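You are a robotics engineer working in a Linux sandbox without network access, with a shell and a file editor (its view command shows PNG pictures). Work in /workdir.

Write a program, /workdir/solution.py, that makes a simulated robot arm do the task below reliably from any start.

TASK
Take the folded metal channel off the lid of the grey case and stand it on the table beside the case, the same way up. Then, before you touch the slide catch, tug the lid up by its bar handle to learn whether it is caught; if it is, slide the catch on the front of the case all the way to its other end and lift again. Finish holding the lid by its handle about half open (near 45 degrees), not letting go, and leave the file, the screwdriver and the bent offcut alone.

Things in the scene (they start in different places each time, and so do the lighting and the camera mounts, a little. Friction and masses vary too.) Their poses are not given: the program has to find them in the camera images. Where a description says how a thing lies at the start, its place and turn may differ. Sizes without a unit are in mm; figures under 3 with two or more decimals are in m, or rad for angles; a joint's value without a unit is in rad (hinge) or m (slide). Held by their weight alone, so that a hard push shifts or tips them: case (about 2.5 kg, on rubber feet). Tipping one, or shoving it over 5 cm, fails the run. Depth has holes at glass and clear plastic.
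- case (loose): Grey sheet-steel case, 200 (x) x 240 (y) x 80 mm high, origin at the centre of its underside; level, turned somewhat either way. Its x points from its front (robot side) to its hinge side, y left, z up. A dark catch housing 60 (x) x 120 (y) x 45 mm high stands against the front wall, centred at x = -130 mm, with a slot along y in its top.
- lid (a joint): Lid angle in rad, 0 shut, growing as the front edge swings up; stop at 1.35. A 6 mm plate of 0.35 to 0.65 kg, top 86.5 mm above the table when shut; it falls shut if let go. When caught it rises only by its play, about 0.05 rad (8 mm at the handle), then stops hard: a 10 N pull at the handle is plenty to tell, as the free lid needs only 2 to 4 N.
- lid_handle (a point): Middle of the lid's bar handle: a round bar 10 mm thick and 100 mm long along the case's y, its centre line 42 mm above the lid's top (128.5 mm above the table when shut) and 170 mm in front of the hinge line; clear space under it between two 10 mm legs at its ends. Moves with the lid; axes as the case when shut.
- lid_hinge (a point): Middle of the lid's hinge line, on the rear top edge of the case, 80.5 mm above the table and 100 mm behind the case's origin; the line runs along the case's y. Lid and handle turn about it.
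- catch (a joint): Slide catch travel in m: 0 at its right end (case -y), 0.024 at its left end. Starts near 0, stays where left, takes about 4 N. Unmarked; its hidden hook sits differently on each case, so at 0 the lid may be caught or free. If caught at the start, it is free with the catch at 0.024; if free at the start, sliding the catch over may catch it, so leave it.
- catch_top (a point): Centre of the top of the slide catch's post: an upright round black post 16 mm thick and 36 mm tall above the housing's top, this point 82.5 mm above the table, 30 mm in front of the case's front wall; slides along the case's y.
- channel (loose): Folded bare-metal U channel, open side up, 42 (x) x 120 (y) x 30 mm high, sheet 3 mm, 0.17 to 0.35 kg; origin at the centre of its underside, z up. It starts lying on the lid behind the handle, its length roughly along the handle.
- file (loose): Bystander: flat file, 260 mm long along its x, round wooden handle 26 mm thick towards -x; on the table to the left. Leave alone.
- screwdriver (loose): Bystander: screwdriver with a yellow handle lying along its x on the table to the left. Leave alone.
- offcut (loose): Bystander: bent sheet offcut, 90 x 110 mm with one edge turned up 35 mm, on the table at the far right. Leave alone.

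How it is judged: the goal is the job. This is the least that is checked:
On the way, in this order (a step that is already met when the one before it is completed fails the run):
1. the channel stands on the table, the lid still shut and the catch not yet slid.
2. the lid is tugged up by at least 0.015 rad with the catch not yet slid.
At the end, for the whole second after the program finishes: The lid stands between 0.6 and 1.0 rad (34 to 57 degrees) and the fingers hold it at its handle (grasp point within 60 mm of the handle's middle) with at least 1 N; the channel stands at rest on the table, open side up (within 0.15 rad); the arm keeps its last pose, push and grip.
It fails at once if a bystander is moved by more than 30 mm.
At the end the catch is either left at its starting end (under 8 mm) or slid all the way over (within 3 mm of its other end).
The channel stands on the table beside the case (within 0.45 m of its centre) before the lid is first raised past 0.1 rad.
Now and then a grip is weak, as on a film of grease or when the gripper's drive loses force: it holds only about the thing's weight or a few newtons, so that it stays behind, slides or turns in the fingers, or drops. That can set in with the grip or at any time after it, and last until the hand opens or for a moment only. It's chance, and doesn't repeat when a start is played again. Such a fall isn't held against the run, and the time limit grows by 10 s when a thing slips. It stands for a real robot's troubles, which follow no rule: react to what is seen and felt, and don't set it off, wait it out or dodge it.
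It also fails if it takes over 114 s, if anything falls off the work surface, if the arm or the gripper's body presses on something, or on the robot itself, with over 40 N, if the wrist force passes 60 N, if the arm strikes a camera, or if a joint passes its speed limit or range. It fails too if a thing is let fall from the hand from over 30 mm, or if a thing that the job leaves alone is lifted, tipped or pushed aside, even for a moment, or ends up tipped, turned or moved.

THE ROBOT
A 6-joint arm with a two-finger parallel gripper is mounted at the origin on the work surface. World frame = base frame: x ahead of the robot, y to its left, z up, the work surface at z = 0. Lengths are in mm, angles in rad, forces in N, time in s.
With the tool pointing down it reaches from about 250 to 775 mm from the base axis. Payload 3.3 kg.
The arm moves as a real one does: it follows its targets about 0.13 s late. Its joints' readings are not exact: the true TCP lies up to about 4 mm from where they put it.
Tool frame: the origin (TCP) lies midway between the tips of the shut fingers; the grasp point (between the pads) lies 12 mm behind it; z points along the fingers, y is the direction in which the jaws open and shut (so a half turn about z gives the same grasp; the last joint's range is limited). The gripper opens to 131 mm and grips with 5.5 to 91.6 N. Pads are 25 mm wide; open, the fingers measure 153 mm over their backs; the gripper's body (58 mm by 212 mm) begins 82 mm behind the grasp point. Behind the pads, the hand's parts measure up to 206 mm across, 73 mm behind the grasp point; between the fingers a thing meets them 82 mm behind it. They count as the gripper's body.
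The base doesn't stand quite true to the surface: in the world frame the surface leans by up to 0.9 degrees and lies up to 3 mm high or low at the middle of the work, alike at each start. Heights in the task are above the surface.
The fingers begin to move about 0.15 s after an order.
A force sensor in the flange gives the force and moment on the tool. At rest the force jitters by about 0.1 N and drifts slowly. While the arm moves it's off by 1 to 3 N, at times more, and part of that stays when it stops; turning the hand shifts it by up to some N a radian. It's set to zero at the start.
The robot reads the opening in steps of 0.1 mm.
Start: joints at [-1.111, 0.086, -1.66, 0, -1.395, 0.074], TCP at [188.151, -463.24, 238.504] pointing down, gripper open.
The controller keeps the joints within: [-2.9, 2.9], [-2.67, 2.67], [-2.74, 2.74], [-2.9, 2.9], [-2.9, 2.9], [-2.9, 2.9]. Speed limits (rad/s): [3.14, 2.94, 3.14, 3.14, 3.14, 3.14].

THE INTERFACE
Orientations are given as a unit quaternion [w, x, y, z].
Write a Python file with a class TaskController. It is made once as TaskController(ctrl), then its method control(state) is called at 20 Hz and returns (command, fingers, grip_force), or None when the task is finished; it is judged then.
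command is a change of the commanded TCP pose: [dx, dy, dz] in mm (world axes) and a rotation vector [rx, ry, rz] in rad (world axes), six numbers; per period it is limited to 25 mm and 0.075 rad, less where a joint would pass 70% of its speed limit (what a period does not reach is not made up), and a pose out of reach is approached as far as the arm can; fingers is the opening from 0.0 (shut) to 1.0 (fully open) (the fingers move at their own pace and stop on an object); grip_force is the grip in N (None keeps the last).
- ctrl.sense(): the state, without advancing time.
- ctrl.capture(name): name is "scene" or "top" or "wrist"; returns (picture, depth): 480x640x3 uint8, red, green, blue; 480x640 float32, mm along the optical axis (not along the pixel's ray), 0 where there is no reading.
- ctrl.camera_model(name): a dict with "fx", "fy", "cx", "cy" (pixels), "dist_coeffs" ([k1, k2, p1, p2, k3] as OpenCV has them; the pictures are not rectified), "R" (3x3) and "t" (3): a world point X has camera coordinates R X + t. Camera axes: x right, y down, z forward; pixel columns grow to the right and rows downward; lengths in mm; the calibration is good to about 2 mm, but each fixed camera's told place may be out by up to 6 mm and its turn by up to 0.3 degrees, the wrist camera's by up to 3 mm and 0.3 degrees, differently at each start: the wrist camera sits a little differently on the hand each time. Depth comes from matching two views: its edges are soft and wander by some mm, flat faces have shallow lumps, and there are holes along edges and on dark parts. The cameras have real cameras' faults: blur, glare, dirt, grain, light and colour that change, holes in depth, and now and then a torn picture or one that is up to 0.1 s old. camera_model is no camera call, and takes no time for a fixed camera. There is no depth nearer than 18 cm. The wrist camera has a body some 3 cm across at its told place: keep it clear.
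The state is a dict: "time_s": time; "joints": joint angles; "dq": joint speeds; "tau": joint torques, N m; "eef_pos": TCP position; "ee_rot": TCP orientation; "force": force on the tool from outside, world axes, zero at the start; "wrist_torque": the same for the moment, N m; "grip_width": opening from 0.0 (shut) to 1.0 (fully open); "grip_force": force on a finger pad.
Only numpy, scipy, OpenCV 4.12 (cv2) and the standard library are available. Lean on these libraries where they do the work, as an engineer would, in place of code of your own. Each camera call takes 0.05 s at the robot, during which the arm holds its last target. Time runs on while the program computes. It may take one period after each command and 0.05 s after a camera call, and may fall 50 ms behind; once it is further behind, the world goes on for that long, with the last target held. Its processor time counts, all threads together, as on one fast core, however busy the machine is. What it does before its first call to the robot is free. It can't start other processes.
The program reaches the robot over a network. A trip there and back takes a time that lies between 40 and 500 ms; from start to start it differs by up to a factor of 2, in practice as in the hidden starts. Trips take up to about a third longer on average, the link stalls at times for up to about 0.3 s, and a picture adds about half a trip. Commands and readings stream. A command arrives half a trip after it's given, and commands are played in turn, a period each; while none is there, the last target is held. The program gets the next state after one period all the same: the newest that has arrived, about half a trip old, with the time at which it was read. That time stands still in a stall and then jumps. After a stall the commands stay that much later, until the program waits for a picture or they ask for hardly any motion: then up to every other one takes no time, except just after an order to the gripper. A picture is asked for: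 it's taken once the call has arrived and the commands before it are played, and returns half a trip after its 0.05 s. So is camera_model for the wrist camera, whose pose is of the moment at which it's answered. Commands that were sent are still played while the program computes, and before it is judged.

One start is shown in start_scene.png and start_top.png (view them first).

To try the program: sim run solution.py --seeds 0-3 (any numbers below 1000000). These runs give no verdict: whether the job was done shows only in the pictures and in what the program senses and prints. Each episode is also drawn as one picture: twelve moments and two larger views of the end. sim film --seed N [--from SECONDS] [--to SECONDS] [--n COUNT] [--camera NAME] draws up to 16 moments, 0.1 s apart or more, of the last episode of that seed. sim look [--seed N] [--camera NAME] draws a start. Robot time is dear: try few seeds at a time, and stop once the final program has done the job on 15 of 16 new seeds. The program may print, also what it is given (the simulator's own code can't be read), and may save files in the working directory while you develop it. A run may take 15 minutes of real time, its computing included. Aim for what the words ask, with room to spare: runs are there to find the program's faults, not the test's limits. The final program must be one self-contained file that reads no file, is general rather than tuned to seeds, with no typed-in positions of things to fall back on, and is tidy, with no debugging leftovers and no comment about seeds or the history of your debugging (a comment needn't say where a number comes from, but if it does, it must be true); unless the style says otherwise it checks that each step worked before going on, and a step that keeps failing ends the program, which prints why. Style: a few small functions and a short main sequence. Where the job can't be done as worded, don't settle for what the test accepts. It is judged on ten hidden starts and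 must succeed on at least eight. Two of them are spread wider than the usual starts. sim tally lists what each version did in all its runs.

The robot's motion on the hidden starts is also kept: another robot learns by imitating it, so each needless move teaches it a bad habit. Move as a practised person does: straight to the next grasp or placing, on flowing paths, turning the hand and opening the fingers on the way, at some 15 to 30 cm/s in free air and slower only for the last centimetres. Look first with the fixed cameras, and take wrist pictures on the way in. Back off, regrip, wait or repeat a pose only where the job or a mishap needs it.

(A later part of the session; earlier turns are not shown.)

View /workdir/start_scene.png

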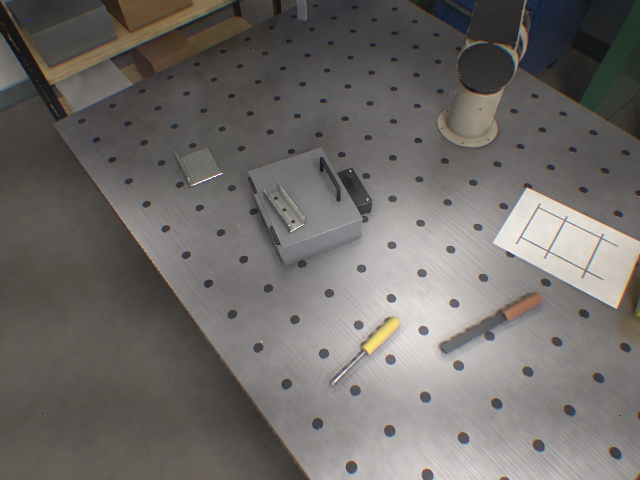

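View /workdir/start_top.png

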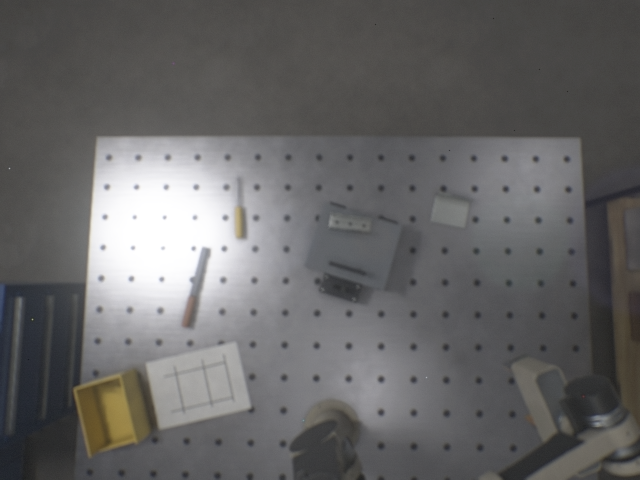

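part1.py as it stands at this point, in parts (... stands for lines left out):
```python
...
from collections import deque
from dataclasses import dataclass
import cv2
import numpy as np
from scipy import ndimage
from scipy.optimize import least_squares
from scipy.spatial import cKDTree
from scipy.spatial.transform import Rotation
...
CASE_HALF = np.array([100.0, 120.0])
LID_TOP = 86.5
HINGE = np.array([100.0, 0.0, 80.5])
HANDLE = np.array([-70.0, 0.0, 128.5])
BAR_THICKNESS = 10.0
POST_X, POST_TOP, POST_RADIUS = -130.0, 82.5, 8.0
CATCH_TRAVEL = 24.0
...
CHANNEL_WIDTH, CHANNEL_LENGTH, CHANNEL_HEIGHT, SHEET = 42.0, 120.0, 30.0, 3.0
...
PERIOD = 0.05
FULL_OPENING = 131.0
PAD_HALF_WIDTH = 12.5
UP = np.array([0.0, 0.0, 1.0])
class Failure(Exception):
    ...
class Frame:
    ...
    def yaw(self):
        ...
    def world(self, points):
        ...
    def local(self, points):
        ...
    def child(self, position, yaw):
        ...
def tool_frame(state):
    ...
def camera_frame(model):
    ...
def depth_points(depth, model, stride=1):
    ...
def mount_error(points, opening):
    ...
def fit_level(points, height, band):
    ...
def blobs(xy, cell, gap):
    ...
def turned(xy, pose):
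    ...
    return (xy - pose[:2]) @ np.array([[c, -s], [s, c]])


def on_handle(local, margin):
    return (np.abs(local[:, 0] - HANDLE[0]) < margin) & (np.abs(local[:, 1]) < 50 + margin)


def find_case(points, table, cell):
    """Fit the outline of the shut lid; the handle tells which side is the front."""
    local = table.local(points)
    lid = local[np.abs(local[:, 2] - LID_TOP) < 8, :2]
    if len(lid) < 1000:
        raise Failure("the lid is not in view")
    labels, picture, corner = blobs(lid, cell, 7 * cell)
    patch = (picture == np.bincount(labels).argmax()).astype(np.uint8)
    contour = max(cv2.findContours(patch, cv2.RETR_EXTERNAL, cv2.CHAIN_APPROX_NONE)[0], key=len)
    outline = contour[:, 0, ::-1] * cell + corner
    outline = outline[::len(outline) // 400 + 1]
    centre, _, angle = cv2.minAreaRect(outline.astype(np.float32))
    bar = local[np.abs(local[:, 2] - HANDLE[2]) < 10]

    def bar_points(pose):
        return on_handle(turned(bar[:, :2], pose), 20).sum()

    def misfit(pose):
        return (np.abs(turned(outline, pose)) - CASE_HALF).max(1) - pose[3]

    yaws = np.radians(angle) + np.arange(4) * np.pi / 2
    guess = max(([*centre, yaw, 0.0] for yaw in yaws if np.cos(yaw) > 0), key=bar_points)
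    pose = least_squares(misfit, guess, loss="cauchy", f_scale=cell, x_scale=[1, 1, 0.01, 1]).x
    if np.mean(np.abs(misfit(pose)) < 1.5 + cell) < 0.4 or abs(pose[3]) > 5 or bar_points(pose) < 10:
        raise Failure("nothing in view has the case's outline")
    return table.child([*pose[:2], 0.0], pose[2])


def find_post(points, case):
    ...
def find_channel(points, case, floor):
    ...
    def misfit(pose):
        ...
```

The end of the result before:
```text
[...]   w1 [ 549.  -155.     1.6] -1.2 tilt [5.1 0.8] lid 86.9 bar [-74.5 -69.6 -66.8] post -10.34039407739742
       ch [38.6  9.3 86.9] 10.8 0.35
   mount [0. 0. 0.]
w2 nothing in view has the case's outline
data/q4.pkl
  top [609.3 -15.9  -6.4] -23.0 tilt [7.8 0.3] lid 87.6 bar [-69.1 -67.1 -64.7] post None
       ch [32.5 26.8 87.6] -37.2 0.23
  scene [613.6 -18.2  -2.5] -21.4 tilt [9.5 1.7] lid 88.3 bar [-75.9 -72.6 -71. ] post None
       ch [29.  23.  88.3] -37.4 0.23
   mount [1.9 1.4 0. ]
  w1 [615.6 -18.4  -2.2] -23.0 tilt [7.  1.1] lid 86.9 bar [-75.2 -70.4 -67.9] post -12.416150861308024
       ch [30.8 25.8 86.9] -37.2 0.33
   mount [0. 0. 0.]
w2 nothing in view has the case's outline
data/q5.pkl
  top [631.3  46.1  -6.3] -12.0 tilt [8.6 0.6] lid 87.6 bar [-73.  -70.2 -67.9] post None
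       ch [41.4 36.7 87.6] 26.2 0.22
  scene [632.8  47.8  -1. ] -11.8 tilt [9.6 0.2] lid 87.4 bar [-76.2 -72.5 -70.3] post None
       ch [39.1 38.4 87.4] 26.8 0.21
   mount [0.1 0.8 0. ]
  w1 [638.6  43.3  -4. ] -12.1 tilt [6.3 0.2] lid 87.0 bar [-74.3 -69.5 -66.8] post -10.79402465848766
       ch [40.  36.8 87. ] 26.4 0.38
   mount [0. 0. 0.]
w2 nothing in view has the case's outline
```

```bash
cd /workdir; python3 - <<'E'
s=open('part1.py').read()
s=s.replace('''def find_case(points, table, cell):
    """Fit the outline of the shut lid; the handle tells which side is the front."""''','''def find_case(points, table, cell, last_seen=None):
    """Fit the outline of the shut lid; the handle tells which side is the front."""''')
s=s.replace('''    centre, _, angle = cv2.minAreaRect(outline.astype(np.float32))
''','')
s=s.replace('''    yaws = np.radians(angle) + np.arange(4) * np.pi / 2
    guess = max(([*centre, yaw, 0.0] for yaw in yaws if np.cos(yaw) > 0), key=bar_points)
''','''    if last_seen is None:
        centre, _, angle = cv2.minAreaRect(outline.astype(np.float32))
        yaws = np.radians(angle) + np.arange(4) * np.pi / 2
        guess = max(([*centre, yaw, 0.0] for yaw in yaws), key=bar_points)
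    else:
        guess = [*table.local(last_seen.origin)[:2], last_seen.yaw, 0.0]
''')
open('part1.py','w').write(s)
E
cat > part2.py <<'E'


def free_spot(points, case, channel):
    """Where to stand the channel (in the case's frame): close by, in easy reach, well away from other things."""
    local = case.local(points)
    on_case = (np.abs(local[:, 0] + 30) < 150) & (np.abs(local[:, 1]) < 140)
    raised = local[~on_case & (local[:, 2] > 9) & (local[:, 2] < 150), :2]
    things = cKDTree(raised)
    things = cKDTree(raised[things.query_ball_point(raised, 8, return_length=True) >= 6])
    start = case.local(channel.origin)

    def merit(spot):
        centre_line = spot[:2] + np.outer([-1, 0, 1], [0, CHANNEL_LENGTH / 2])
        room = min(things.query(centre_line)[0].min(), 170)
        reach = np.hypot(*case.world(spot)[:2])
        return room - 0.25 * np.linalg.norm(spot - start) - 5 * max(reach - 700, 400 - reach, 0)

    return max((np.array([x, y, 0.0]) for x in range(-140, 61, 10) for y in (-215, 215)), key=merit)


# ---------------------------------------------------------------- the arm

class Arm:
    """The commanded pose of the downward-pointing hand, the newest readings, and smooth moves."""

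    def __init__(self, ctrl):
        self.ctrl = ctrl
        self.state = ctrl.sense()
        self.forces = deque([np.array(self.state["force"])], maxlen=4)
        tool = tool_frame(self.state)
        self.position, self.yaw = tool.origin, tool.yaw
        self.opening, self.grip = FULL_OPENING, 20.0
        self.wrist_model = ctrl.camera_model("wrist")
        camera = camera_frame(self.wrist_model)
        self.wrist_camera = Frame(tool.local(camera.origin), tool.axes.T @ camera.axes)

    def update(self, state):
        self.state = state
        self.forces.append(np.array(state["force"]))

    @property
    def measured(self):
        return np.array(self.state["eef_pos"])

    @property
    def force(self):
        return np.array(self.state["force"])

    @property
    def width(self):
        return self.state["grip_width"] * FULL_OPENING

    def steady_force(self):
        return np.mean(self.forces, 0)

    def jaws_along(self, frame):
        """The hand's yaw, nearest the present one and within the last joint's range, that shuts along the frame's x."""
        bearing = np.arctan2(frame.origin[1], frame.origin[0])
        yaws = frame.yaw + np.pi * (np.arange(-2, 2) + 0.5)
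        return min(yaws[np.abs(yaws - bearing) < 2.7], key=lambda yaw: abs(yaw - self.yaw))

    def step(self, shift=(0.0, 0.0, 0.0), turn=0.0):
        self.position = self.position + shift
        self.yaw += turn
        yield np.array([*shift, 0.0, 0.0, turn]), self.opening / FULL_OPENING, self.grip

    def wait(self, seconds, until=lambda: False):
        for _ in range(round(seconds / PERIOD)):
            if until():
                return True
            yield from self.step()
        return False

    def move(self, *legs, until=lambda: False, blend=7):
        """Run through legs (point, speed[, yaw]) with rounded corners. Returns True if until() cut it short."""
        poses, times = [np.append(self.position, self.yaw)], [0.0]
        for point, speed, *yaw in legs:
            poses.append(np.append(point, yaw or poses[-1][3]))
            change = poses[-1] - poses[-2]
            times.append(times[-1] + max(np.linalg.norm(change[:3]) / speed, abs(change[3]) / TURN_RATE, 1e-6))
        ticks = np.arange(0, times[-1] + PERIOD, PERIOD)
        window = np.hanning(blend + 2)[1:-1]
        steps = [np.convolve(np.diff(np.interp(ticks, times, axis)), window / window.sum())
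                 for axis in np.transpose(poses)]
        for *shift, turn in zip(*steps):
            if until():
                return True
            yield from self.step(shift, turn)
        return False

    def settle(self, until=lambda: False):
        """Wait for the readings to catch up with the commands."""
        return (yield from self.wait(0.8, lambda: until() or np.linalg.norm(self.measured - self.position) < 1.5))

    def close(self, grip):
        """Shut the fingers and wait until they press on something or meet."""
        self.opening, self.grip = 0.0, grip
        yield from self.wait(1.5, lambda: self.state["grip_force"] > 0.6 * grip or self.width < 2)

    def release(self, opening):
        held = self.width
        self.opening = opening
        yield from self.wait(1.5, lambda: self.width > min(held + 2, opening - 1))

    def fixed_view(self, name):
        model = self.ctrl.camera_model(name)
        return within_reach(camera_frame(model).world(depth_points(self.ctrl.capture(name)[1], model)))

    def wrist_view(self):
        """What the wrist camera sees beyond the fingers, corrected by where it sees the pads."""
        yield from self.wait(0.2)
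        depth = self.ctrl.capture("wrist")[1]
        self.update(self.ctrl.sense())
        points = self.wrist_camera.world(depth_points(depth, self.wrist_model))
        points = points[points[:, 2] > 25] - mount_error(points, self.width)
        return tool_frame(self.state).world(points)


def within_reach(points):
    return points[(points[:, 0] > 250) & (points[:, 0] < 850) & (np.abs(points[:, 1]) < 600)]


TURN_RATE = 1.1
FAST, NEAR, SLOW = 280.0, 150.0, 40.0

# ---------------------------------------------------------------- the job


def job(arm):
    points = arm.fixed_view("top")
    table = fit_level(points, 0, 20)
    case = find_case(points, table, 3.0)
    channel = find_channel(points, case, LID_TOP)
    spot = free_spot(points, case, channel)
    arm.opening = 66
    yield from arm.move((channel.origin + 125 * UP, FAST, arm.jaws_along(channel)), blend=11)
    points = yield from arm.wrist_view()
    table = fit_level(points, LID_TOP + case.origin[2], 12)
    table.origin = table.origin + UP * case.origin[2]
    case = find_case(points, table, 1.5, case)
    channel = find_channel(points, case, LID_TOP)
    post = find_post(points, case)
    print("case", case.origin, case.yaw, "channel", case.local(channel.origin), channel.yaw - case.yaw, "post", post, "spot", spot)
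    arm.mark = "descend"
    yield from arm.move((channel.world([0, 0, 55]), NEAR, arm.jaws_along(channel)), (channel.world([0, 0, 25]), NEAR), (channel.world([0, 0, 9]), 70))
    arm.mark = "close"
    yield from arm.close(20)
    x, y, _ = case.local(channel.origin)
    arm.mark = "carry"
    yaw = arm.jaws_along(case)
    yield from arm.move((arm.position + 25 * UP, 100), (case.world([max(x, 0), spot[1], LID_TOP + 36]), 220, yaw),
                        (case.world(spot + 40 * UP), 200), (case.world(spot + 14 * UP), 70))
    arm.mark = "touch"
    zero = arm.steady_force()
    hit = yield from arm.move((case.world(spot + 5 * UP), 10), until=lambda: arm.force[2] - zero[2] > 5, blend=1)
    yield from arm.wait(0.5)
    arm.mark = "release"
    yield from arm.release(60)
    arm.mark = "to handle"
    handle = case.world(HANDLE)
    yield from arm.move((case.world(spot + 160 * UP), FAST), (handle + 35 * UP, FAST), (handle - 16 * UP, 100))
    arm.mark = "close"
    yield from arm.close(15)
    yield from arm.wait(0.3)
    arm.mark = "tug"
    zero = arm.steady_force()
    hit = yield from arm.move((case.world(HANDLE + [4, 0, 0]), 8), until=lambda: zero[2] - arm.force[2] > 8, blend=1)
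    yield from arm.wait(0.6)
    print("caught", hit)
    if hit:
        arm.mark = "lower"
        yield from arm.move((handle - 16 * UP, 40))
        yield from arm.release(30)
        arm.mark = "to post"
        start = np.array([POST_X, post - POST_RADIUS - PAD_HALF_WIDTH - 7, 66])
        yield from arm.move((handle + 25 * UP, NEAR))
        arm.opening = 0
        yield from arm.move((case.world([*start[:2], 150]), NEAR), (case.world(start), NEAR))
        yield from arm.wait(0.5)
        arm.mark = "push"
        zero = arm.steady_force()
        yield from arm.move((case.world(start + [0, 27, 0]), 30), (case.world(start + [0, 36, 0]), 8), until=lambda: (zero - arm.force) @ case.axes[:, 1] > 10, blend=1)
        yield from arm.wait(0.6)
        arm.mark = "back"
        yield from arm.move((arm.position - 6 * case.axes[:, 1], 60), (case.world([POST_X, 0, 155]), NEAR))
        arm.opening = 34
        yield from arm.move((handle + 28 * UP, NEAR), (handle - 16 * UP, 100))
        arm.mark = "close"
        yield from arm.close(15)
        yield from arm.wait(0.3)
    arm.mark = "lift"
    angles = np.linspace(0.13, np.pi / 4, 12)
    arc = [case.world(HINGE + Rotation.from_euler("y", a).apply(HANDLE - HINGE)) - 16 * UP for a in angles]
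    yield from arm.move((arc[0], 20), *[(p, 90) for p in arc[1:]], until=lambda: arm.force[2] < -14)
    yield from arm.wait(1)


class TaskController:
    def __init__(self, ctrl):
        self.arm = Arm(ctrl)
        self.commands = job(self.arm)

    def control(self, state):
        self.arm.update(state)
        try:
            return next(self.commands, None)
        except Failure as reason:
            print("Stopped:", reason)
            return None
E
cat > hook.py <<'E'


import pickle, os, sys
_Base = TaskController
class _Spy:
    def __init__(s, c): s.c=c; s.pics=[]
    def sense(s): return s.c.sense()
    def camera_model(s,n): return s.c.camera_model(n)
    def capture(s,n):
        r=s.c.capture(n); s.pics.append((n,r,s.c.camera_model(n) if n!='wrist' else None,s.c.sense())); return r
class TaskController(_Base):
    def __init__(s, ctrl):
        np.set_printoptions(precision=2,suppress=True)
        s.spy=_Spy(ctrl); s.log=[]; super().__init__(s.spy)
    def control(s, st):
        r=super().control(st)
        g=s.commands; names=[]
        while g is not None and getattr(g,'gi_frame',None): names.append(g.gi_frame.f_code.co_name); g=g.gi_yieldfrom
        s.log.append(dict(st,cmd=s.arm.position.copy(),op=s.arm.opening,mark=getattr(s.arm,'mark','')+'/'.join(names[1:-1])))
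        if r is None:
            k=len(os.listdir('/workdir/logs')); print('log',k)
            pickle.dump(dict(log=s.log,pics=s.spy.pics,wm=s.arm.wrist_model,wc=(s.arm.wrist_camera.origin,s.arm.wrist_camera.axes)),open(f'/workdir/logs/{k}.pkl','wb'))
        return r
E
cat > show.py <<'E'
import pickle,sys,numpy as np
d=pickle.load(open(f'logs/{sys.argv[1]}.pkl','rb'));a,b=float(sys.argv[2]),float(sys.argv[3]);n=int(sys.argv[4]) if len(sys.argv)>4 else 1
f=lambda v:' '.join(f'{x:6.1f}' for x in v)
for l in d['log'][::n]:
    if a<=l['time_s']<=b: print(f"{l['time_s']:5.2f} c{f(l['cmd'])} |{f(l['eef_pos'])} F{f(l['force'])} w{l['grip_width']*131:5.1f} g{l['grip_force']:4.1f} {l['mark']}")
E
mkdir -p logs; cat part1.py part2.py hook.py > dev.py; sim run dev.py --seeds 0-1
```

```text
seed 0: ran (29.14 s, 0.13 s of it while the program computed)
  peaks (forces smoothed over 0.04 s; joint_speed as a share of its limit): {'wrist_N': 34.5, 'joint_speed': 0.27}
  printed:
    case [612.96  53.77  -0.26] 0.21045748784945442 channel [ -9.25 -39.73  86.5 ] -0.3288662979241464 post -11.12495900654866 spot [ -70. -215.    0.]
    caught True
    log 1
seed 1: ran (28.12 s, 0.12 s of it while the program computed)
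  peaks (forces smoothed over 0.04 s; joint_speed as a share of its limit): {'wrist_N': 36.47, 'joint_speed': 0.33}
  printed:
    case [556.3   12.8   -0.17] 0.49973022020046354 channel [14.9  18.07 86.5 ] -0.7731193879610563 post -12.63036134741985 spot [-140. -215.    0.]
    caught True
    log 0
seed 0 drawn, picture: /workdir/pics/film_8_0.png
seed 1 drawn, picture: /workdir/pics/film_8_1.png
2 run
```

View /workdir/pics/film_8_0.png

```bash
cd /workdir; python3 show.py 1 4 30 2
```

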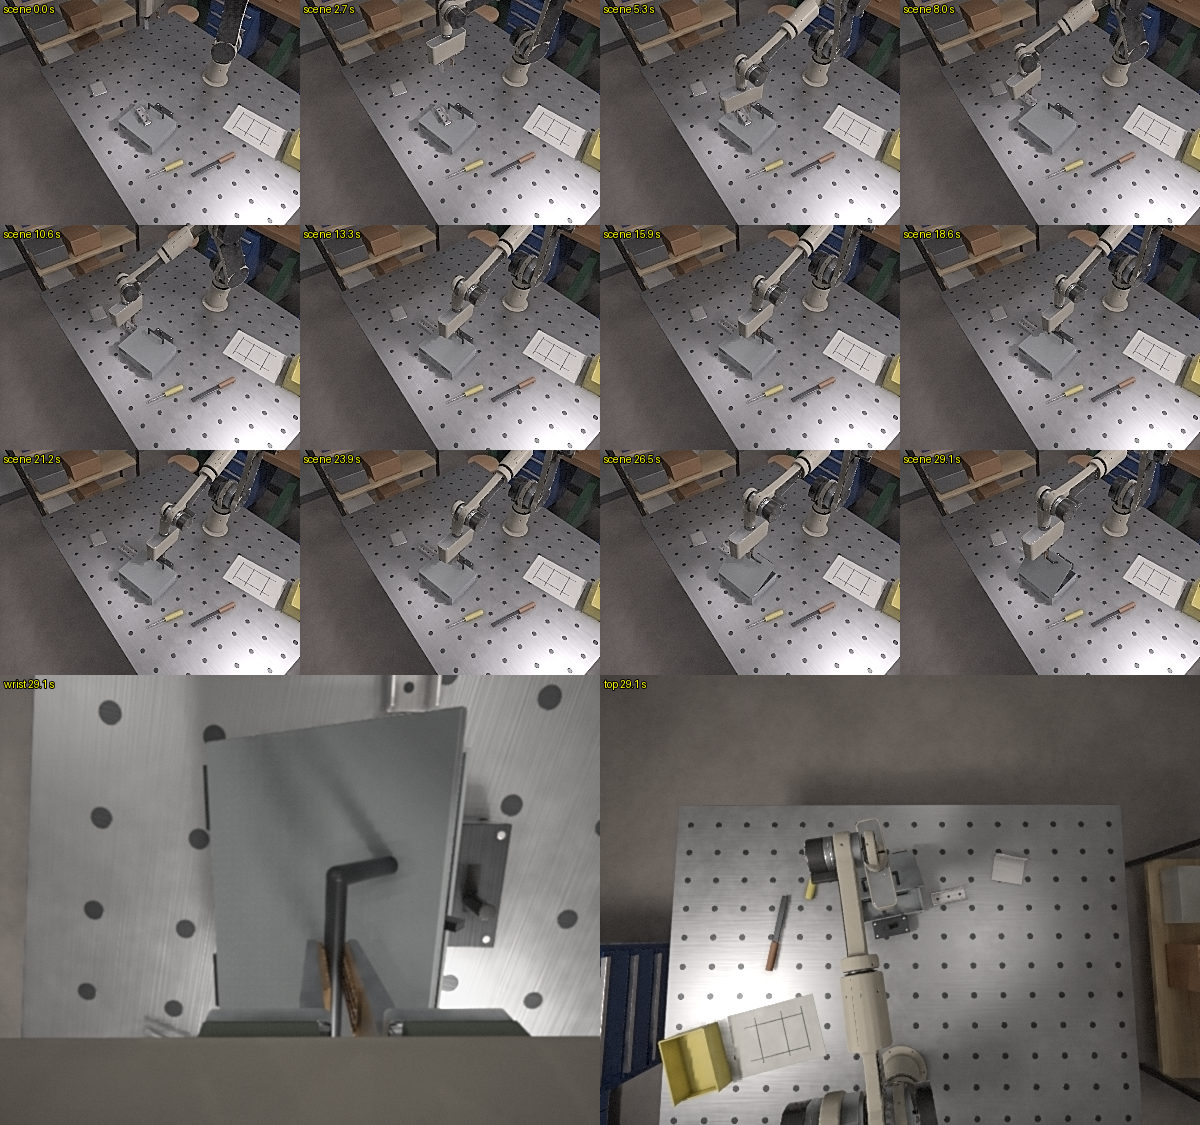

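```text
 4.20 c 615.2   16.4  202.7 | 615.3   16.3  207.5 F   3.5   -1.6    0.1 w 66.0 g 0.0 descendmove
 4.30 c 614.9   15.8  191.8 | 615.4   16.4  207.4 F   3.6   -1.7    0.0 w 66.0 g 0.0 descendmove
 4.39 c 614.4   15.0  177.1 | 615.4   16.5  207.4 F   3.6   -1.8   -0.1 w 66.0 g 0.0 descendmove
 4.50 c 613.9   14.2  162.1 | 615.4   16.5  207.2 F   3.7   -1.7    0.0 w 66.0 g 0.0 descendmove
 4.59 c 613.5   13.5  147.1 | 615.8   16.5  205.9 F   3.7   -1.7    0.9 w 66.0 g 0.0 descendmove
 4.70 c 613.2   13.1  132.2 | 616.4   16.6  196.7 F   3.5   -2.4    1.4 w 66.0 g 0.0 descendmove
 4.79 c 613.1   13.0  118.3 | 615.2   16.5  184.0 F   3.3   -2.0   -0.0 w 66.0 g 0.0 descendmove
 4.90 c 613.0   13.0  107.7 | 613.9   16.4  167.1 F   4.2   -2.0    0.4 w 66.0 g 0.0 descendmove
 5.00 c 613.0   13.0  100.5 | 613.4   15.6  151.9 F   4.3   -2.2    0.2 w 66.0 g 0.0 descendmove
 5.10 c 612.9   13.0   96.4 | 613.2   14.4  137.1 F   2.6   -1.5   -1.1 w 66.0 g 0.0 descendmove
 5.20 c 612.9   13.0   95.3 | 613.0   13.6  123.0 F   3.8   -2.8   -1.2 w 66.0 g 0.0 descendmove
 5.30 c 612.9   13.0   95.3 | 612.7   13.2  111.3 F   4.4   -2.0   -1.0 w 66.0 g 0.0 closeclose/wait
 5.39 c 612.9   13.0   95.3 | 612.7   13.0  103.7 F   3.4   -1.2   -0.8 w 66.0 g 0.0 closeclose/wait
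 5.50 c 612.9   13.0   95.3 | 612.8   12.9   98.3 F   3.2   -2.1   -0.6 w 66.0 g 0.0 closeclose/wait
 5.57 c 612.9   13.0   95.3 | 612.9   12.9   96.8 F   3.5   -2.0    0.0 w 66.0 g 0.0 closeclose/wait
 5.70 c 612.9   13.0   95.3 | 613.2   12.9   96.2 F   3.4   -1.6    0.1 w 66.0 g 0.0 closeclose/wait
 5.79 c 612.9   13.0   95.3 | 613.3   12.9   96.1 F   3.9   -2.0    0.4 w 54.9 g 0.0 closeclose/wait
 5.89 c 612.9   13.0   95.4 | 613.3   12.9   96.0 F   3.4   -2.0    2.0 w 41.8 g20.0 carrymove
 6.00 c 612.9   13.0   98.1 | 613.3   12.9   96.1 F   3.9   -1.9    1.9 w 41.8 g20.0 carrymove
 6.09 c 612.9   13.0  105.4 | 613.3   12.9   96.0 F   3.7   -2.1    1.8 w 41.8 g20.0 carrymove
 6.20 c 613.5   10.9  114.3 | 613.3   12.9   96.0 F   3.6   -1.8    1.8 w 41.8 g20.0 carrymove
 6.28 c 616.4    0.3  119.4 | 613.3   12.9   96.1 F   3.2   -1.9    1.5 w 41.8 g20.0 carrymove
 6.39 c 621.5  -18.8  120.6 | 613.3   12.9   96.0 F   4.5   -2.1    1.5 w 41.8 g20.0 carrymove
 6.50 c 627.3  -40.1  120.8 | 609.9   12.6   97.6 F   2.1   -1.5   -4.9 w 41.8 g20.0 carrymove
 6.58 c 633.0  -61.3  121.0 | 610.0   11.3  104.4 F   2.3   -1.3   -3.9 w 41.8 g20.0 carrymove
 6.70 c 638.8  -82.5  121.2 | 615.3    3.0  115.9 F   5.2   -0.0   -1.6 w 41.8 g20.0 carrymove
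 6.79 c 644.5 -103.8  121.4 | 620.4  -11.1  122.1 F   3.1   -1.0   -2.2 w 41.8 g20.0 carrymove
 6.90 c 650.3 -125.0  121.6 | 626.6  -32.8  124.4 F   2.2   -1.1   -0.4 w 41.8 g20.0 carrymove
 6.98 c 654.0 -144.3  120.2 | 631.1  -50.5  124.3 F   3.1   -0.7   -2.3 w 41.8 g20.0 carrymove
 7.10 c 650.4 -156.1  112.6 | 637.5  -75.4  124.3 F   2.9   -0.1   -1.9 w 41.8 g20.0 carrymove
 7.19 c 639.4 -160.6   98.9 | 642.8  -94.9  124.5 F   2.0   -0.0   -1.5 w 41.8 g20.0 carrymove
 7.30 c 626.6 -163.3   83.8 | 649.0 -117.9  124.7 F   1.9   -0.6   -3.1 w 41.8 g20.0 carrymove
 7.40 c 613.8 -166.0   68.6 | 653.6 -137.7  123.6 F   2.4   -0.8   -0.6 w 41.8 g20.0 carrymove
 7.48 c 601.5 -168.6   53.8 | 652.0 -150.0  119.4 F   1.8   -0.6   -3.2 w 41.8 g20.0 carrymove
 7.60 c 592.8 -170.4   41.2 | 645.1 -159.8  106.2 F   2.9   -0.7   -3.0 w 41.8 g20.0 carrymove
 7.70 c 589.8 -171.1   32.3 | 631.6 -163.1   89.6 F   1.1    0.2   -4.1 w 41.8 g20.0 carrymove
 7.78 c 589.6 -171.1   25.2 | 620.7 -165.3   77.0 F   1.9    0.6   -3.3 w 41.8 g20.0 carrymove
 7.89 c 589.6 -171.1   18.8 | 607.4 -168.0   61.3 F   2.0    0.5   -2.3 w 41.8 g20.0 carrymove
 8.00 c 589.5 -171.1   15.0 | 596.3 -170.2   47.1 F  -0.3   -0.7   -3.3 w 41.8 g20.0 carrymove
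 8.10 c 589.5 -171.1   14.0 | 591.8 -171.3   38.0 F   0.6   -0.0   -3.3 w 41.8 g20.0 carrymove
 8.18 c 589.5 -171.1   13.5 | 591.8 -171.8   33.8 F   0.7    0.1   -2.1 w 41.8 g20.0 touchmove
 8.29 c 589.5 -171.1   12.5 | 591.9 -171.8   25.5 F   2.1   -0.4   -3.0 w 41.8 g20.0 touchmove
 8.40 c 589.5 -171.1   11.5 | 590.4 -171.4   18.3 F   1.1   -0.6   -2.9 w 41.8 g20.0 touchmove
 8.50 c 589.5 -171.1   10.5 | 589.7 -171.3   15.2 F   1.6   -0.1   -3.1 w 41.8 g20.0 touchmove
 8.57 c 589.5 -171.1    9.5 | 589.9 -171.3   14.7 F   1.4   -0.4   -2.9 w 41.8 g20.0 touchmove
 8.71 c 589.5 -171.1    8.5 | 590.1 -171.4   13.8 F   1.4   -0.7   -2.3 w 41.8 g20.0 touchmove
 8.80 c 589.5 -171.1    7.5 | 589.9 -171.3   12.7 F   1.6   -0.3   -2.8 w 41.8 g20.0 touchmove
 8.90 c 589.5 -171.1    6.5 | 589.7 -171.3   11.4 F   1.1   -0.5   -2.9 w 41.8 g20.0 touchmove
 9.01 c 589.5 -171.1    5.5 | 589.6 -171.3   10.2 F   1.2   -0.4   -2.4 w 41.8 g20.0 touchmove
 9.10 c 589.5 -171.1    5.0 | 589.6 -171.3    9.6 F  -0.5    1.1   12.1 w 41.8 g20.0 touchwait
 9.20 c 589.5 -171.1    5.0 | 589.7 -171.3    9.6 F  -1.3    0.6   12.7 w 41.8 g20.0 touchwait
 9.28 c 589.5 -171.1    5.0 | 589.8 -171.4    9.6 F  -2.8    2.3   23.2 w 41.8 g20.1 touchwait
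 9.40 c 589.5 -171.1    5.0 | 590.1 -171.5    9.5 F  -4.0    3.2   32.1 w 42.0 g20.1 touchwait
 9.45 c 589.5 -171.1    5.0 | 590.2 -171.6    9.5 F  -4.4    3.4   33.4 w 42.0 g20.1 touchwait
 9.60 c 589.5 -171.1    5.0 | 590.4 -171.7    9.5 F  -4.4    3.2   33.9 w 42.0 g20.2 releaserelease/wait
 9.70 c 589.5 -171.1    5.0 | 590.4 -171.7    9.5 F  -4.6    2.9   34.0 w 42.0 g20.2 releaserelease/wait
 9.80 c 589.5 -171.1    5.0 | 590.4 -171.7    9.5 F  -4.6    3.2   33.6 w 42.0 g20.2 releaserelease/wait
 9.91 c 589.5 -171.1    5.0 | 590.4 -171.7    9.5 F  -4.7    2.8   33.8 w 42.0 g20.2 releaserelease/wait
10.00 c 589.5 -171.1    5.0 | 590.5 -171.7    9.2 F   0.8    0.5    0.0 w 42.8 g 0.0 releaserelease/wait
10.10 c 589.5 -171.1    7.8 | 590.6 -171.7    6.7 F   1.2   -0.2   -0.3 w 56.4 g 0.0 to handlemove
10.18 c 589.6 -171.1   21.8 | 589.8 -171.5    5.5 F   1.4    0.0   -0.4 w 59.4 g 0.0 to handlemove
10.30 c 589.8 -171.1   47.0 | 589.7 -171.5    5.2 F   1.5   -0.6    0.3 w 60.0 g 0.0 to handlemove
10.38 c 590.0 -171.1   75.0 | 589.7 -171.5    5.2 F   1.3   -0.4    0.2 w 60.0 g 0.0 to handlemove
10.50 c 590.2 -171.1  103.0 | 589.2 -171.4    5.5 F   2.4   -0.7   -0.7 w 60.0 g 0.0 to handlemove
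10.60 c 590.3 -170.6  130.5 | 584.8 -170.4   13.4 F   1.3   -0.7   -2.6 w 60.0 g 0.0 to handlemove
10.70 c 588.9 -163.6  151.5 | 585.3 -170.5   35.6 F   2.8   -1.3    0.5 w 60.0 g 0.0 to handlemove
10.78 c 584.8 -144.0  159.8 | 587.0 -170.9   59.0 F  -0.2   -1.8   -0.3 w 60.0 g 0.0 to handlemove
10.90 c 579.1 -117.3  160.9 | 588.2 -171.2   92.3 F   2.6   -1.2   -0.5 w 60.0 g 0.0 to handlemove
11.00 c 573.2  -89.9  161.4 | 588.5 -171.3  119.6 F   2.0   -0.8   -0.3 w 60.0 g 0.0 to handlemove
11.10 c 567.3  -62.5  161.9 | 587.9 -167.4  141.9 F   1.9   -3.8    0.8 w 60.0 g 0.0 to handlemove
11.20 c 561.4  -35.2  162.4 | 587.1 -152.5  156.0 F   0.8   -1.0    0.9 w 60.0 g 0.0 to handlemove
11.28 c 555.5   -7.8  162.9 | 583.8 -132.8  160.5 F   1.2   -1.2    1.0 w 60.0 g 0.0 to handlemove
11.38 c 550.0   17.8  162.7 | 576.1 -105.8  161.5 F   1.0   -1.4   -0.4 w 60.0 g 0.0 to handlemove
11.50 c 546.5   34.3  159.0 | 568.0  -73.7  162.0 F   1.4   -1.0   -2.9 w 60.0 g 0.0 to handlemove
11.60 c 545.5   39.0  150.8 | 562.3  -46.4  162.6 F   0.7   -0.7   -0.0 w 60.0 g 0.0 to handlemove
11.70 c 545.5   39.2  140.9 | 556.6  -19.1  163.2 F   0.7   -1.5    0.5 w 60.0 g 0.0 to handlemove
11.80 c 545.5   39.2  130.9 | 551.2    6.6  163.2 F   0.8    0.4    0.8 w 60.0 g 0.0 to handlemove
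11.90 c 545.5   39.2  121.4 | 547.4   25.7  160.9 F   1.6    0.4    0.5 w 60.0 g 0.0 to handlemove
11.99 c 545.5   39.2  114.9 | 546.3   34.6  155.8 F   1.3    0.7   -0.0 w 60.0 g 0.0 to handlemove
12.10 c 545.5   39.2  112.9 | 546.3   37.5  147.4 F   1.3   -0.2    0.1 w 60.0 g 0.0 to handlemove
12.19 c 545.5   39.2  112.7 | 546.0   37.7  137.4 F   1.4   -0.8    0.3 w 60.0 g 0.0 closeclose/wait
12.29 c 545.5   39.2  112.7 | 545.5   37.8  126.4 F   1.4   -0.0   -0.6 w 60.0 g 0.0 closeclose/wait
12.39 c 545.5   39.2  112.7 | 545.1   38.0  118.0 F   0.9    0.1   -1.1 w 60.0 g 0.0 closeclose/wait
12.49 c 545.5   39.2  112.7 | 545.0   38.3  114.1 F   1.4    0.3   -0.1 w 60.0 g 0.0 closeclose/wait
12.59 c 545.5   39.2  112.7 | 545.5   38.6  113.5 F   1.3    0.1    0.2 w 60.0 g 0.0 closeclose/wait
12.69 c 545.5   39.2  112.7 | 545.7   38.7  113.5 F   1.3   -0.3    0.1 w 48.9 g 0.0 closeclose/wait
12.78 c 545.5   39.2  112.7 | 545.8   38.8  113.5 F   1.4   -0.3    0.4 w 29.0 g 0.0 closeclose/wait
12.91 c 545.5   39.2  112.7 | 545.2   38.8  113.3 F  -1.8   -1.9   10.5 w  9.5 g15.0 closewait
13.00 c 545.5   39.2  112.7 | 545.2   38.8  113.3 F  -2.0   -2.0    9.6 w  9.5 g15.0 closewait
13.08 c 545.5   39.2  112.7 | 545.2   38.8  113.3 F  -2.1   -1.9    9.9 w  9.5 g15.0 closewait
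13.20 c 545.5   39.2  113.1 | 545.2   38.8  113.3 F  -2.0   -1.8    9.9 w  9.5 g15.0 tugmove
13.30 c 545.7   39.3  113.9 | 545.2   38.8  113.3 F  -2.2   -2.1    9.3 w  9.5 g15.0 tugmove
13.40 c 545.9   39.3  114.7 | 545.2   38.8  113.3 F  -2.2   -1.9    9.8 w  9.5 g15.0 tugmove
13.47 c 546.1   39.3  115.5 | 545.2   38.8  113.3 F  -2.0   -1.7    9.6 w  9.5 g15.0 tugmove
13.59 c 546.3   39.4  116.2 | 545.2   38.8  113.3 F  -2.1   -1.9    9.7 w  9.5 g15.0 tugmove
13.69 c 546.5   39.4  117.0 | 545.2   38.8  113.3 F  -1.9   -1.7   10.1 w  9.5 g15.0 tugmove
13.79 c 546.7   39.5  117.8 | 545.2   38.8  113.3 F  -2.3   -2.0    9.6 w  9.5 g15.0 tugmove
13.90 c 546.9   39.5  118.6 | 545.2   38.8  113.3 F  -2.2   -2.0    9.9 w  9.5 g15.0 tugmove
14.01 c 547.1   39.5  119.3 | 545.1   38.8  113.3 F   0.2   -1.8    1.9 w  9.5 g15.0 tugmove
14.10 c 547.1   39.5  119.3 | 545.2   38.9  113.7 F   2.9   -1.4   -4.2 w  9.5 g15.0 tugwait
14.20 c 547.1   39.5  119.3 | 545.6   38.9  115.1 F   2.8   -0.8   -4.8 w  9.5 g15.0 tugwait
14.30 c 547.1   39.5  119.3 | 546.0   39.0  116.4 F   2.2   -1.0   -4.7 w  9.5 g15.0 tugwait
14.38 c 547.1   39.5  119.3 | 546.3   39.1  117.2 F   1.9   -1.2   -5.0 w  9.5 g15.0 tugwait
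14.50 c 547.1   39.5  119.3 | 546.4   39.1  117.8 F   2.0   -2.4   -5.0 w  9.5 g15.0 tugwait
14.60 c 547.1   39.5  119.3 | 546.6   39.2  118.3 F   1.7   -1.9   -4.8 w  9.5 g15.0 tugwait
14.68 c 547.0   39.5  119.0 | 546.8   39.2  118.9 F   1.6   -1.6   -5.2 w  9.5 g15.0 lowermove
14.80 c 546.5   39.4  117.1 | 547.0   39.2  119.4 F   1.5   -1.6   -5.0 w  9.5 g15.0 lowermove
14.89 c 545.8   39.3  114.3 | 547.0   39.2  119.6 F   1.4   -1.4   -4.6 w  9.5 g15.0 lowermove
15.00 c 545.5   39.2  112.9 | 547.0   39.2  119.6 F   1.5   -3.2   -5.0 w  9.5 g15.0 lowermove
15.08 c 545.5   39.2  112.7 | 547.1   39.3  119.7 F   1.5   -2.9   -4.8 w  9.5 g15.0 lowermove
15.20 c 545.5   39.2  112.7 | 547.0   39.3  119.6 F   1.4   -3.4   -4.9 w  9.5 g15.0 lowerrelease/wait
15.30 c 545.5   39.2  112.7 | 546.8   39.2  118.6 F  -2.0   -4.3   -2.9 w  9.5 g15.0 lowerrelease/wait
15.40 c 545.5   39.2  112.7 | 546.1   39.1  116.5 F  -0.7   -5.5   -3.1 w  9.5 g15.0 lowerrelease/wait
15.50 c 545.5   39.2  112.7 | 545.9   39.0  115.8 F  -0.6   -6.0   -2.9 w  9.5 g15.0 lowerrelease/wait
15.60 c 545.5   39.2  113.0 | 546.3   39.3  115.8 F   1.3   -1.5    0.3 w 13.3 g 0.0 to postmove
15.69 c 545.5   39.2  117.0 | 547.0   39.6  115.8 F   1.5   -0.2   -0.2 w 26.7 g 0.0 to postmove
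15.79 c 545.5   39.2  128.0 | 547.0   39.7  115.7 F   2.0    0.0   -0.2 w 29.6 g 0.0 to postmove
15.90 c 545.5   39.2  141.8 | 546.5   39.6  115.3 F   1.5   -0.2   -0.2 w 29.9 g 0.0 to postmove
16.00 c 545.5   39.2  150.9 | 546.2   39.5  115.0 F   1.6   -0.0    0.0 w 30.0 g 0.0 to postmove
16.07 c 545.5   39.2  153.6 | 546.2   39.5  115.0 F   2.2   -0.0    0.3 w 30.0 g 0.0 to postmove
16.19 c 545.3   39.0  153.7 | 542.4   39.0  119.0 F   1.5   -0.6   -2.4 w 30.0 g 0.0 to postmove
16.31 c 542.4   36.2  153.6 | 544.1   39.3  135.2 F   1.3   -1.4    0.2 w 30.0 g 0.0 to postmove
16.40 c 534.6   28.4  153.1 | 546.1   39.5  147.4 F   0.4   -1.1    1.3 w 30.0 g 0.0 to postmove
16.50 c 524.2   18.0  152.4 | 546.4   39.6  153.2 F   1.7   -0.1    0.4 w 30.0 g 0.0 to postmove
16.60 c 513.6    7.4  151.8 | 545.7   39.5  153.9 F   1.4   -0.4   -0.2 w 30.0 g 0.0 to postmove
16.70 c 503.6   -2.5  150.3 | 545.6   39.4  154.9 F   1.7    0.9   -0.2 w 17.3 g 0.0 to postmove
16.80 c 497.0   -9.1  144.2 | 541.0   35.5  155.0 F   3.0    1.1    0.5 w  2.5 g 0.0 to postmove
16.90 c 495.0  -11.0  131.8 | 530.8   26.5  153.6 F   2.9    0.4   -0.2 w  0.5 g 0.0 to postmove
17.00 c 494.8  -11.1  116.9 | 520.4   15.7  152.9 F   1.4   -0.4   -0.1 w  0.5 g 0.0 to postmove
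17.10 c 494.6  -11.1  101.9 | 510.1    5.1  152.4 F   2.0   -0.2    0.9 w  0.5 g 0.0 to postmove
17.20 c 494.5  -11.1   87.0 | 502.0   -3.8  149.8 F   1.4   -1.4    0.6 w  0.5 g 0.0 to postmove
17.27 c 494.4  -11.1   74.3 | 498.2   -8.1  144.5 F   1.4   -0.9    1.3 w  0.5 g 0.0 to postmove
17.40 c 494.4  -11.1   67.8 | 496.4  -10.7  130.8 F   0.4   -0.4    0.8 w  0.5 g 0.0 to postmove
17.49 c 494.4  -11.1   66.6 | 495.9  -10.9  117.0 F   1.8    0.1   -0.7 w  0.5 g 0.0 to postmove
17.60 c 494.4  -11.1   66.6 | 495.3  -10.9  100.1 F   1.3    0.3   -1.3 w  0.5 g 0.0 to postwait
17.70 c 494.4  -11.1   66.6 | 494.9  -11.0   85.7 F   0.2   -0.3   -0.3 w  0.5 g 0.0 to postwait
17.79 c 494.4  -11.1   66.6 | 494.3  -11.0   75.1 F   1.3   -0.8   -0.4 w  0.5 g 0.0 to postwait
17.90 c 494.4  -11.1   66.6 | 493.9  -11.0   68.7 F   1.4    0.2   -0.7 w  0.5 g 0.0 to postwait
18.00 c 494.4  -11.1   66.6 | 494.5  -11.0   67.7 F   1.5    0.0    0.4 w  0.5 g 0.0 to postwait
18.09 c 493.8   -8.2   66.6 | 494.8  -11.1   67.7 F   1.2   -0.4    0.5 w  0.5 g 0.0 pushmove
18.20 c 493.1   -5.3   66.7 | 494.9  -11.3   67.7 F   1.4   -0.3    0.0 w  0.5 g 0.0 pushmove
18.27 c 492.5   -2.3   66.7 | 495.0  -11.4   67.7 F   1.3   -0.3    0.1 w  0.5 g 0.0 pushmove
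18.38 c 491.9    0.6   66.7 | 494.8  -11.4   67.6 F   1.9    0.1    0.5 w  0.5 g 0.0 pushmove
18.50 c 491.3    3.5   66.7 | 493.8  -11.0   66.9 F   1.2   -1.1    0.2 w  0.5 g 0.0 pushmove
18.60 c 490.6    6.5   66.7 | 492.9   -8.3   66.1 F   0.7   -0.2    0.1 w  0.5 g 0.0 pushmove
18.68 c 490.0    9.4   66.7 | 492.1   -5.5   65.5 F   1.0   -0.2   -0.0 w  0.5 g 0.0 pushmove
18.77 c 489.4   12.3   66.7 | 491.5   -2.6   65.1 F   1.6   -4.0    2.5 w  0.5 g 1.9 pushmove
18.89 c 488.7   15.3   66.7 | 490.8    0.7   65.4 F   2.7   -4.6   -4.2 w  0.5 g 2.0 pushmove
18.99 c 488.6   16.1   66.7 | 490.3    3.9   65.8 F   2.1   -5.1   -4.7 w  0.5 g 2.0 pushmove
19.10 c 488.4   16.8   66.7 | 489.9    7.3   66.5 F   1.8   -4.7   -3.9 w  0.5 g 2.0 pushmove
19.19 c 488.2   17.6   66.7 | 489.4   10.1   66.8 F   1.1   -4.4   -4.2 w  0.5 g 2.1 pushmove
19.30 c 488.1   18.4   66.7 | 488.8   13.2   66.9 F   0.3   -4.6   -4.4 w  0.5 g 2.1 pushmove
19.40 c 487.9   19.2   66.7 | 488.4   15.1   66.9 F   0.7   -5.1   -4.7 w  0.5 g 2.1 pushmove
19.50 c 487.7   20.0   66.7 | 488.3   16.1   67.0 F   0.6   -4.7   -4.3 w  0.5 g 2.1 pushmove
19.57 c 487.6   20.7   66.7 | 488.1   16.7   67.0 F   1.0   -5.0   -3.9 w  0.5 g 2.1 pushmove
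19.70 c 487.4   21.5   66.7 | 488.0   17.7   67.0 F   0.5   -4.9   -4.3 w  0.5 g 2.1 pushmove
19.78 c 487.2   22.3   66.7 | 487.8   18.4   67.0 F   0.5   -4.7   -3.7 w  0.5 g 2.1 pushmove
19.89 c 487.1   23.1   66.7 | 487.6   19.3   67.0 F  -0.7   -5.1   -3.4 w  0.5 g 2.1 pushmove
20.00 c 486.9   23.9   66.7 | 487.5   20.2   67.0 F  -0.2   -4.8   -3.8 w  0.5 g 2.3 pushmove
20.09 c 486.9   24.1   66.7 | 487.5   20.7   67.1 F   0.6   -8.0   -4.0 w  0.5 g 3.6 pushwait
20.20 c 486.9   24.1   66.7 | 487.5   21.5   67.0 F   1.1   -7.6   -4.4 w  0.5 g 3.4 pushwait
20.29 c 486.9   24.1   66.7 | 487.5   22.3   67.1 F   1.4   -7.4   -5.1 w  0.5 g 3.3 pushwait
20.40 c 486.9   24.1   66.7 | 487.4   23.1   67.1 F   1.5   -7.1   -5.4 w  0.5 g 3.3 pushwait
20.48 c 486.9   24.1   66.7 | 487.4   23.5   67.1 F   2.1   -7.0   -5.5 w  0.5 g 3.2 pushwait
20.60 c 486.9   24.1   66.7 | 487.4   23.7   67.1 F   2.3   -7.2   -5.6 w  0.5 g 3.3 pushwait
20.70 c 486.9   24.0   66.7 | 487.4   23.6   67.1 F   2.1   -7.0   -5.7 w  0.5 g 3.3 backmove
20.77 c 487.2   22.5   67.0 | 487.4   23.7   67.1 F   2.1   -7.0   -5.5 w  0.5 g 3.3 backmove
20.89 c 487.7   20.2   71.0 | 487.4   23.7   67.1 F   2.1   -7.3   -5.6 w  0.5 g 3.3 backmove
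20.98 c 487.9   19.8   81.9 | 487.4   23.7   67.1 F   2.1   -7.3   -5.4 w  0.5 g 3.3 backmove
21.07 c 487.7   21.0   96.5 | 487.4   23.7   67.1 F   2.1   -7.0   -5.6 w  0.5 g 3.3 backmove
21.19 c 487.5   22.5  111.5 | 487.4   23.7   67.1 F   2.5   -7.2   -5.8 w  0.5 g 3.3 backmove
21.28 c 487.4   23.9  126.4 | 487.6   23.5   68.1 F   2.3   -0.8   -2.1 w  0.5 g 0.7 backmove
21.39 c 487.2   25.3  141.0 | 486.0   22.7   75.9 F   0.5    0.0   -1.7 w  0.5 g 0.0 backmove
21.50 c 487.0   26.3  151.6 | 487.3   22.6   91.7 F   1.4   -0.2   -1.1 w  0.5 g 0.0 backmove
21.60 c 487.0   26.6  155.4 | 488.4   22.8  107.5 F   1.8    0.2    0.1 w  0.5 g 0.0 backmove
21.71 c 487.2   26.7  155.7 | 488.3   22.9  123.7 F   0.9   -0.7   -0.7 w  0.5 g 0.0 backmove
21.80 c 491.2   27.6  155.8 | 488.2   23.6  137.0 F   1.6   -0.1    0.3 w  0.5 g 0.0 backmove
21.90 c 501.9   29.9  156.0 | 488.2   25.0  148.9 F   1.1   -0.1    1.1 w  0.5 g 0.0 backmove
21.99 c 516.3   32.9  156.2 | 488.2   25.9  154.6 F   1.4   -0.4    1.0 w  0.5 g 0.0 backmove
22.10 c 530.7   36.0  156.3 | 487.7   26.5  156.1 F   0.9   -0.5   -0.1 w  0.5 g 0.0 backmove
22.15 c 541.3   38.3  153.7 | 488.4   26.9  157.0 F   0.3   -0.3   -0.8 w  4.2 g 0.0 backmove
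22.15 c 545.2   39.1  146.4 | 488.4   26.9  157.0 F   0.3   -0.3   -0.8 w  4.2 g 0.0 backmove
22.38 c 545.5   39.2  136.6 | 509.7   31.7  158.4 F   2.2    0.6   -0.0 w 33.3 g 0.0 backmove
22.49 c 545.5   39.2  126.7 | 516.2   33.1  156.6 F   1.6   -0.2   -0.4 w 33.9 g 0.0 backmove
22.60 c 545.5   39.2  118.0 | 519.5   33.9  156.5 F  -1.6   -0.3    0.3 w 33.9 g 0.0 backmove
22.69 c 545.5   39.2  113.6 | 530.5   35.9  157.4 F   1.0   -0.5    1.6 w 34.1 g 0.0 backmove
22.80 c 545.5   39.2  112.7 | 540.6   38.0  153.5 F   2.3    0.3    0.5 w 34.1 g 0.0 backmove
22.89 c 545.5   39.2  112.7 | 543.7   38.7  146.1 F   1.9    0.8   -0.1 w 34.1 g 0.0 closeclose/wait
23.00 c 545.5   39.2  112.7 | 546.9   39.3  137.6 F   0.7   -0.3    0.6 w 34.1 g 0.0 closeclose/wait
23.09 c 545.5   39.2  112.7 | 546.3   39.2  128.5 F   0.7   -0.2    0.1 w 34.1 g 0.0 closeclose/wait
23.17 c 545.5   39.2  112.7 | 545.5   39.1  121.6 F   0.5    0.3   -0.4 w 34.1 g 0.0 closeclose/wait
23.29 c 545.5   39.2  112.7 | 545.0   39.0  114.8 F   1.4    0.1   -0.2 w 34.1 g 0.0 closeclose/wait
23.40 c 545.5   39.2  112.7 | 545.5   38.9  113.6 F   1.4   -0.2    0.2 w 31.3 g 0.0 closeclose/wait
23.47 c 545.5   39.2  112.7 | 545.7   38.9  113.6 F   1.3   -0.4    0.2 w 19.6 g 0.0 closeclose/wait
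23.59 c 545.5   39.2  112.7 | 545.7   39.0  113.6 F   1.2   -0.3    2.3 w  9.5 g15.0 closewait
23.69 c 545.5   39.2  112.7 | 545.7   38.9  113.6 F   0.9   -0.5    2.1 w  9.5 g15.0 closewait
23.80 c 545.5   39.2  112.7 | 545.8   38.9  113.6 F   0.8   -0.3    2.4 w  9.5 g15.0 closewait
23.90 c 545.5   39.2  112.9 | 545.8   38.9  113.6 F   0.3   -0.1    5.7 w  9.5 g15.0 liftmove
23.99 c 545.9   39.3  113.9 | 545.7   38.9  113.6 F   0.2   -0.3    5.7 w  9.5 g15.0 liftmove
24.06 c 546.5   39.4  115.6 | 545.8   38.9  113.6 F   0.2   -0.4    5.5 w  9.5 g15.0 liftmove
24.06 c 547.1   39.5  117.4 | 545.8   38.9  113.6 F   0.2   -0.4    5.5 w  9.5 g15.0 liftmove
24.29 c 547.8   39.7  119.3 | 545.7   38.9  113.6 F   0.3   -0.4    5.4 w  9.5 g15.0 liftmove
24.39 c 548.5   39.8  121.2 | 545.8   38.9  113.6 F   0.3   -0.2    5.5 w  9.5 g15.0 liftmove
24.49 c 549.1   40.0  123.1 | 545.8   38.9  113.6 F   0.5   -0.2    5.6 w  9.5 g15.0 liftmove
24.58 c 549.8   40.1  125.0 | 545.8   38.9  113.6 F   0.4   -0.4    5.5 w  9.5 g15.0 liftmove
24.70 c 550.5   40.2  126.9 | 545.7   38.9  113.7 F   1.8   -0.4   -3.3 w  9.5 g15.0 liftmove
24.79 c 551.1   40.4  128.7 | 546.1   39.0  115.1 F   3.0    0.0   -4.9 w  9.5 g15.0 liftmove
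24.90 c 551.8   40.5  130.6 | 547.0   39.2  118.1 F   2.1   -1.3   -4.8 w  9.5 g15.0 liftmove
24.98 c 552.5   40.7  132.6 | 547.7   39.3  120.0 F   1.5   -1.9   -4.7 w  9.5 g15.0 liftmove
25.09 c 554.1   41.0  136.3 | 548.4   39.5  122.2 F   0.8   -1.5   -5.1 w  9.5 g15.0 liftmove
25.20 c 557.1   41.7  142.7 | 549.1   39.6  124.3 F  -0.1   -2.3   -4.1 w  9.5 g15.0 liftmove
25.27 c 561.2   42.5  150.5 | 549.6   39.7  125.7 F  -0.9   -2.6   -3.6 w  9.5 g15.0 liftmove
25.39 c 565.8   43.5  158.2 | 550.4   39.9  127.9 F  -1.6   -2.8   -3.6 w  9.5 g15.0 liftmove
25.50 c 570.7   44.5  165.7 | 551.2   40.1  129.9 F  -2.0   -2.9   -3.4 w  9.5 g15.0 liftmove
25.57 c 576.0   45.6  172.9 | 551.8   40.2  131.6 F  -1.8   -3.4   -3.9 w  9.5 g15.0 liftmove
25.69 c 581.6   46.8  179.8 | 554.0   40.6  136.8 F  -3.5   -3.6   -3.5 w  9.5 g15.0 liftmove
25.81 c 587.5   48.1  186.4 | 558.2   41.5  146.0 F  -2.9   -4.0   -3.3 w  9.5 g15.0 liftmove
25.90 c 593.8   49.4  192.7 | 562.9   42.4  154.9 F  -1.1   -3.2   -3.8 w  9.5 g15.0 liftmove
25.97 c 600.4   50.8  198.7 | 566.4   43.1  160.8 F  -1.2   -3.9   -2.4 w  9.5 g15.0 liftmove
26.11 c 607.3   52.3  204.3 | 572.5   44.4  170.1 F  -2.7   -5.9   -1.0 w  9.5 g15.0 liftmove
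26.20 c 614.4   53.8  209.5 | 576.8   45.2  176.0 F  -5.2   -5.7   -1.4 w  9.5 g15.0 liftmove
26.27 c 621.5   55.3  214.2 | 580.5   46.0  180.6 F  -5.1   -5.0    0.1 w  9.5 g15.0 liftmove
26.39 c 626.4   56.4  217.3 | 588.0   47.5  189.3 F  -4.6   -6.6    1.9 w  9.5 g15.0 liftmove
26.48 c 628.0   56.7  218.2 | 593.7   48.6  195.2 F  -5.5   -5.3    2.9 w  9.5 g15.0 liftmove
26.60 c 628.1   56.7  218.3 | 601.4   50.2  202.4 F  -6.8   -5.3    4.2 w  9.5 g15.0 liftwait
26.70 c 628.1   56.7  218.3 | 608.4   51.6  208.2 F  -6.4   -4.9    4.6 w  9.5 g15.0 liftwait
26.81 c 628.1   56.7  218.3 | 616.2   53.2  214.0 F  -7.0   -5.9    5.7 w  9.5 g15.0 liftwait
26.90 c 628.1   56.7  218.3 | 622.3   54.4  218.1 F  -6.8   -5.5    7.4 w  9.5 g15.0 liftwait
26.92 c 628.1   56.7  218.3 | 623.3   54.6  218.8 F  -6.3   -5.0    7.6 w  9.5 g15.0 liftwait
26.92 c 628.1   56.7  218.3 | 623.3   54.6  218.8 F  -6.3   -5.0    7.6 w  9.5 g15.0 liftwait
27.19 c 628.1   56.7  218.3 | 628.6   55.7  222.0 F  -5.6   -5.6    6.9 w  9.5 g15.0 liftwait
27.29 c 628.1   56.7  218.3 | 628.6   55.7  222.0 F  -5.1   -5.5    6.3 w  9.5 g15.0 liftwait
27.40 c 628.1   56.7  218.3 | 628.6   55.7  222.1 F  -5.0   -5.6    6.1 w  9.5 g15.0 liftwait
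27.50 c 628.1   56.7  218.3 | 628.6   55.7  222.0 F  -5.0   -5.3    6.0 w  9.5 g15.0 liftwait
27.59 c 628.1   56.7  218.3 | 628.6   55.7  222.0 F  -5.0   -5.4    6.2 w  9.5 g15.0 lift
```

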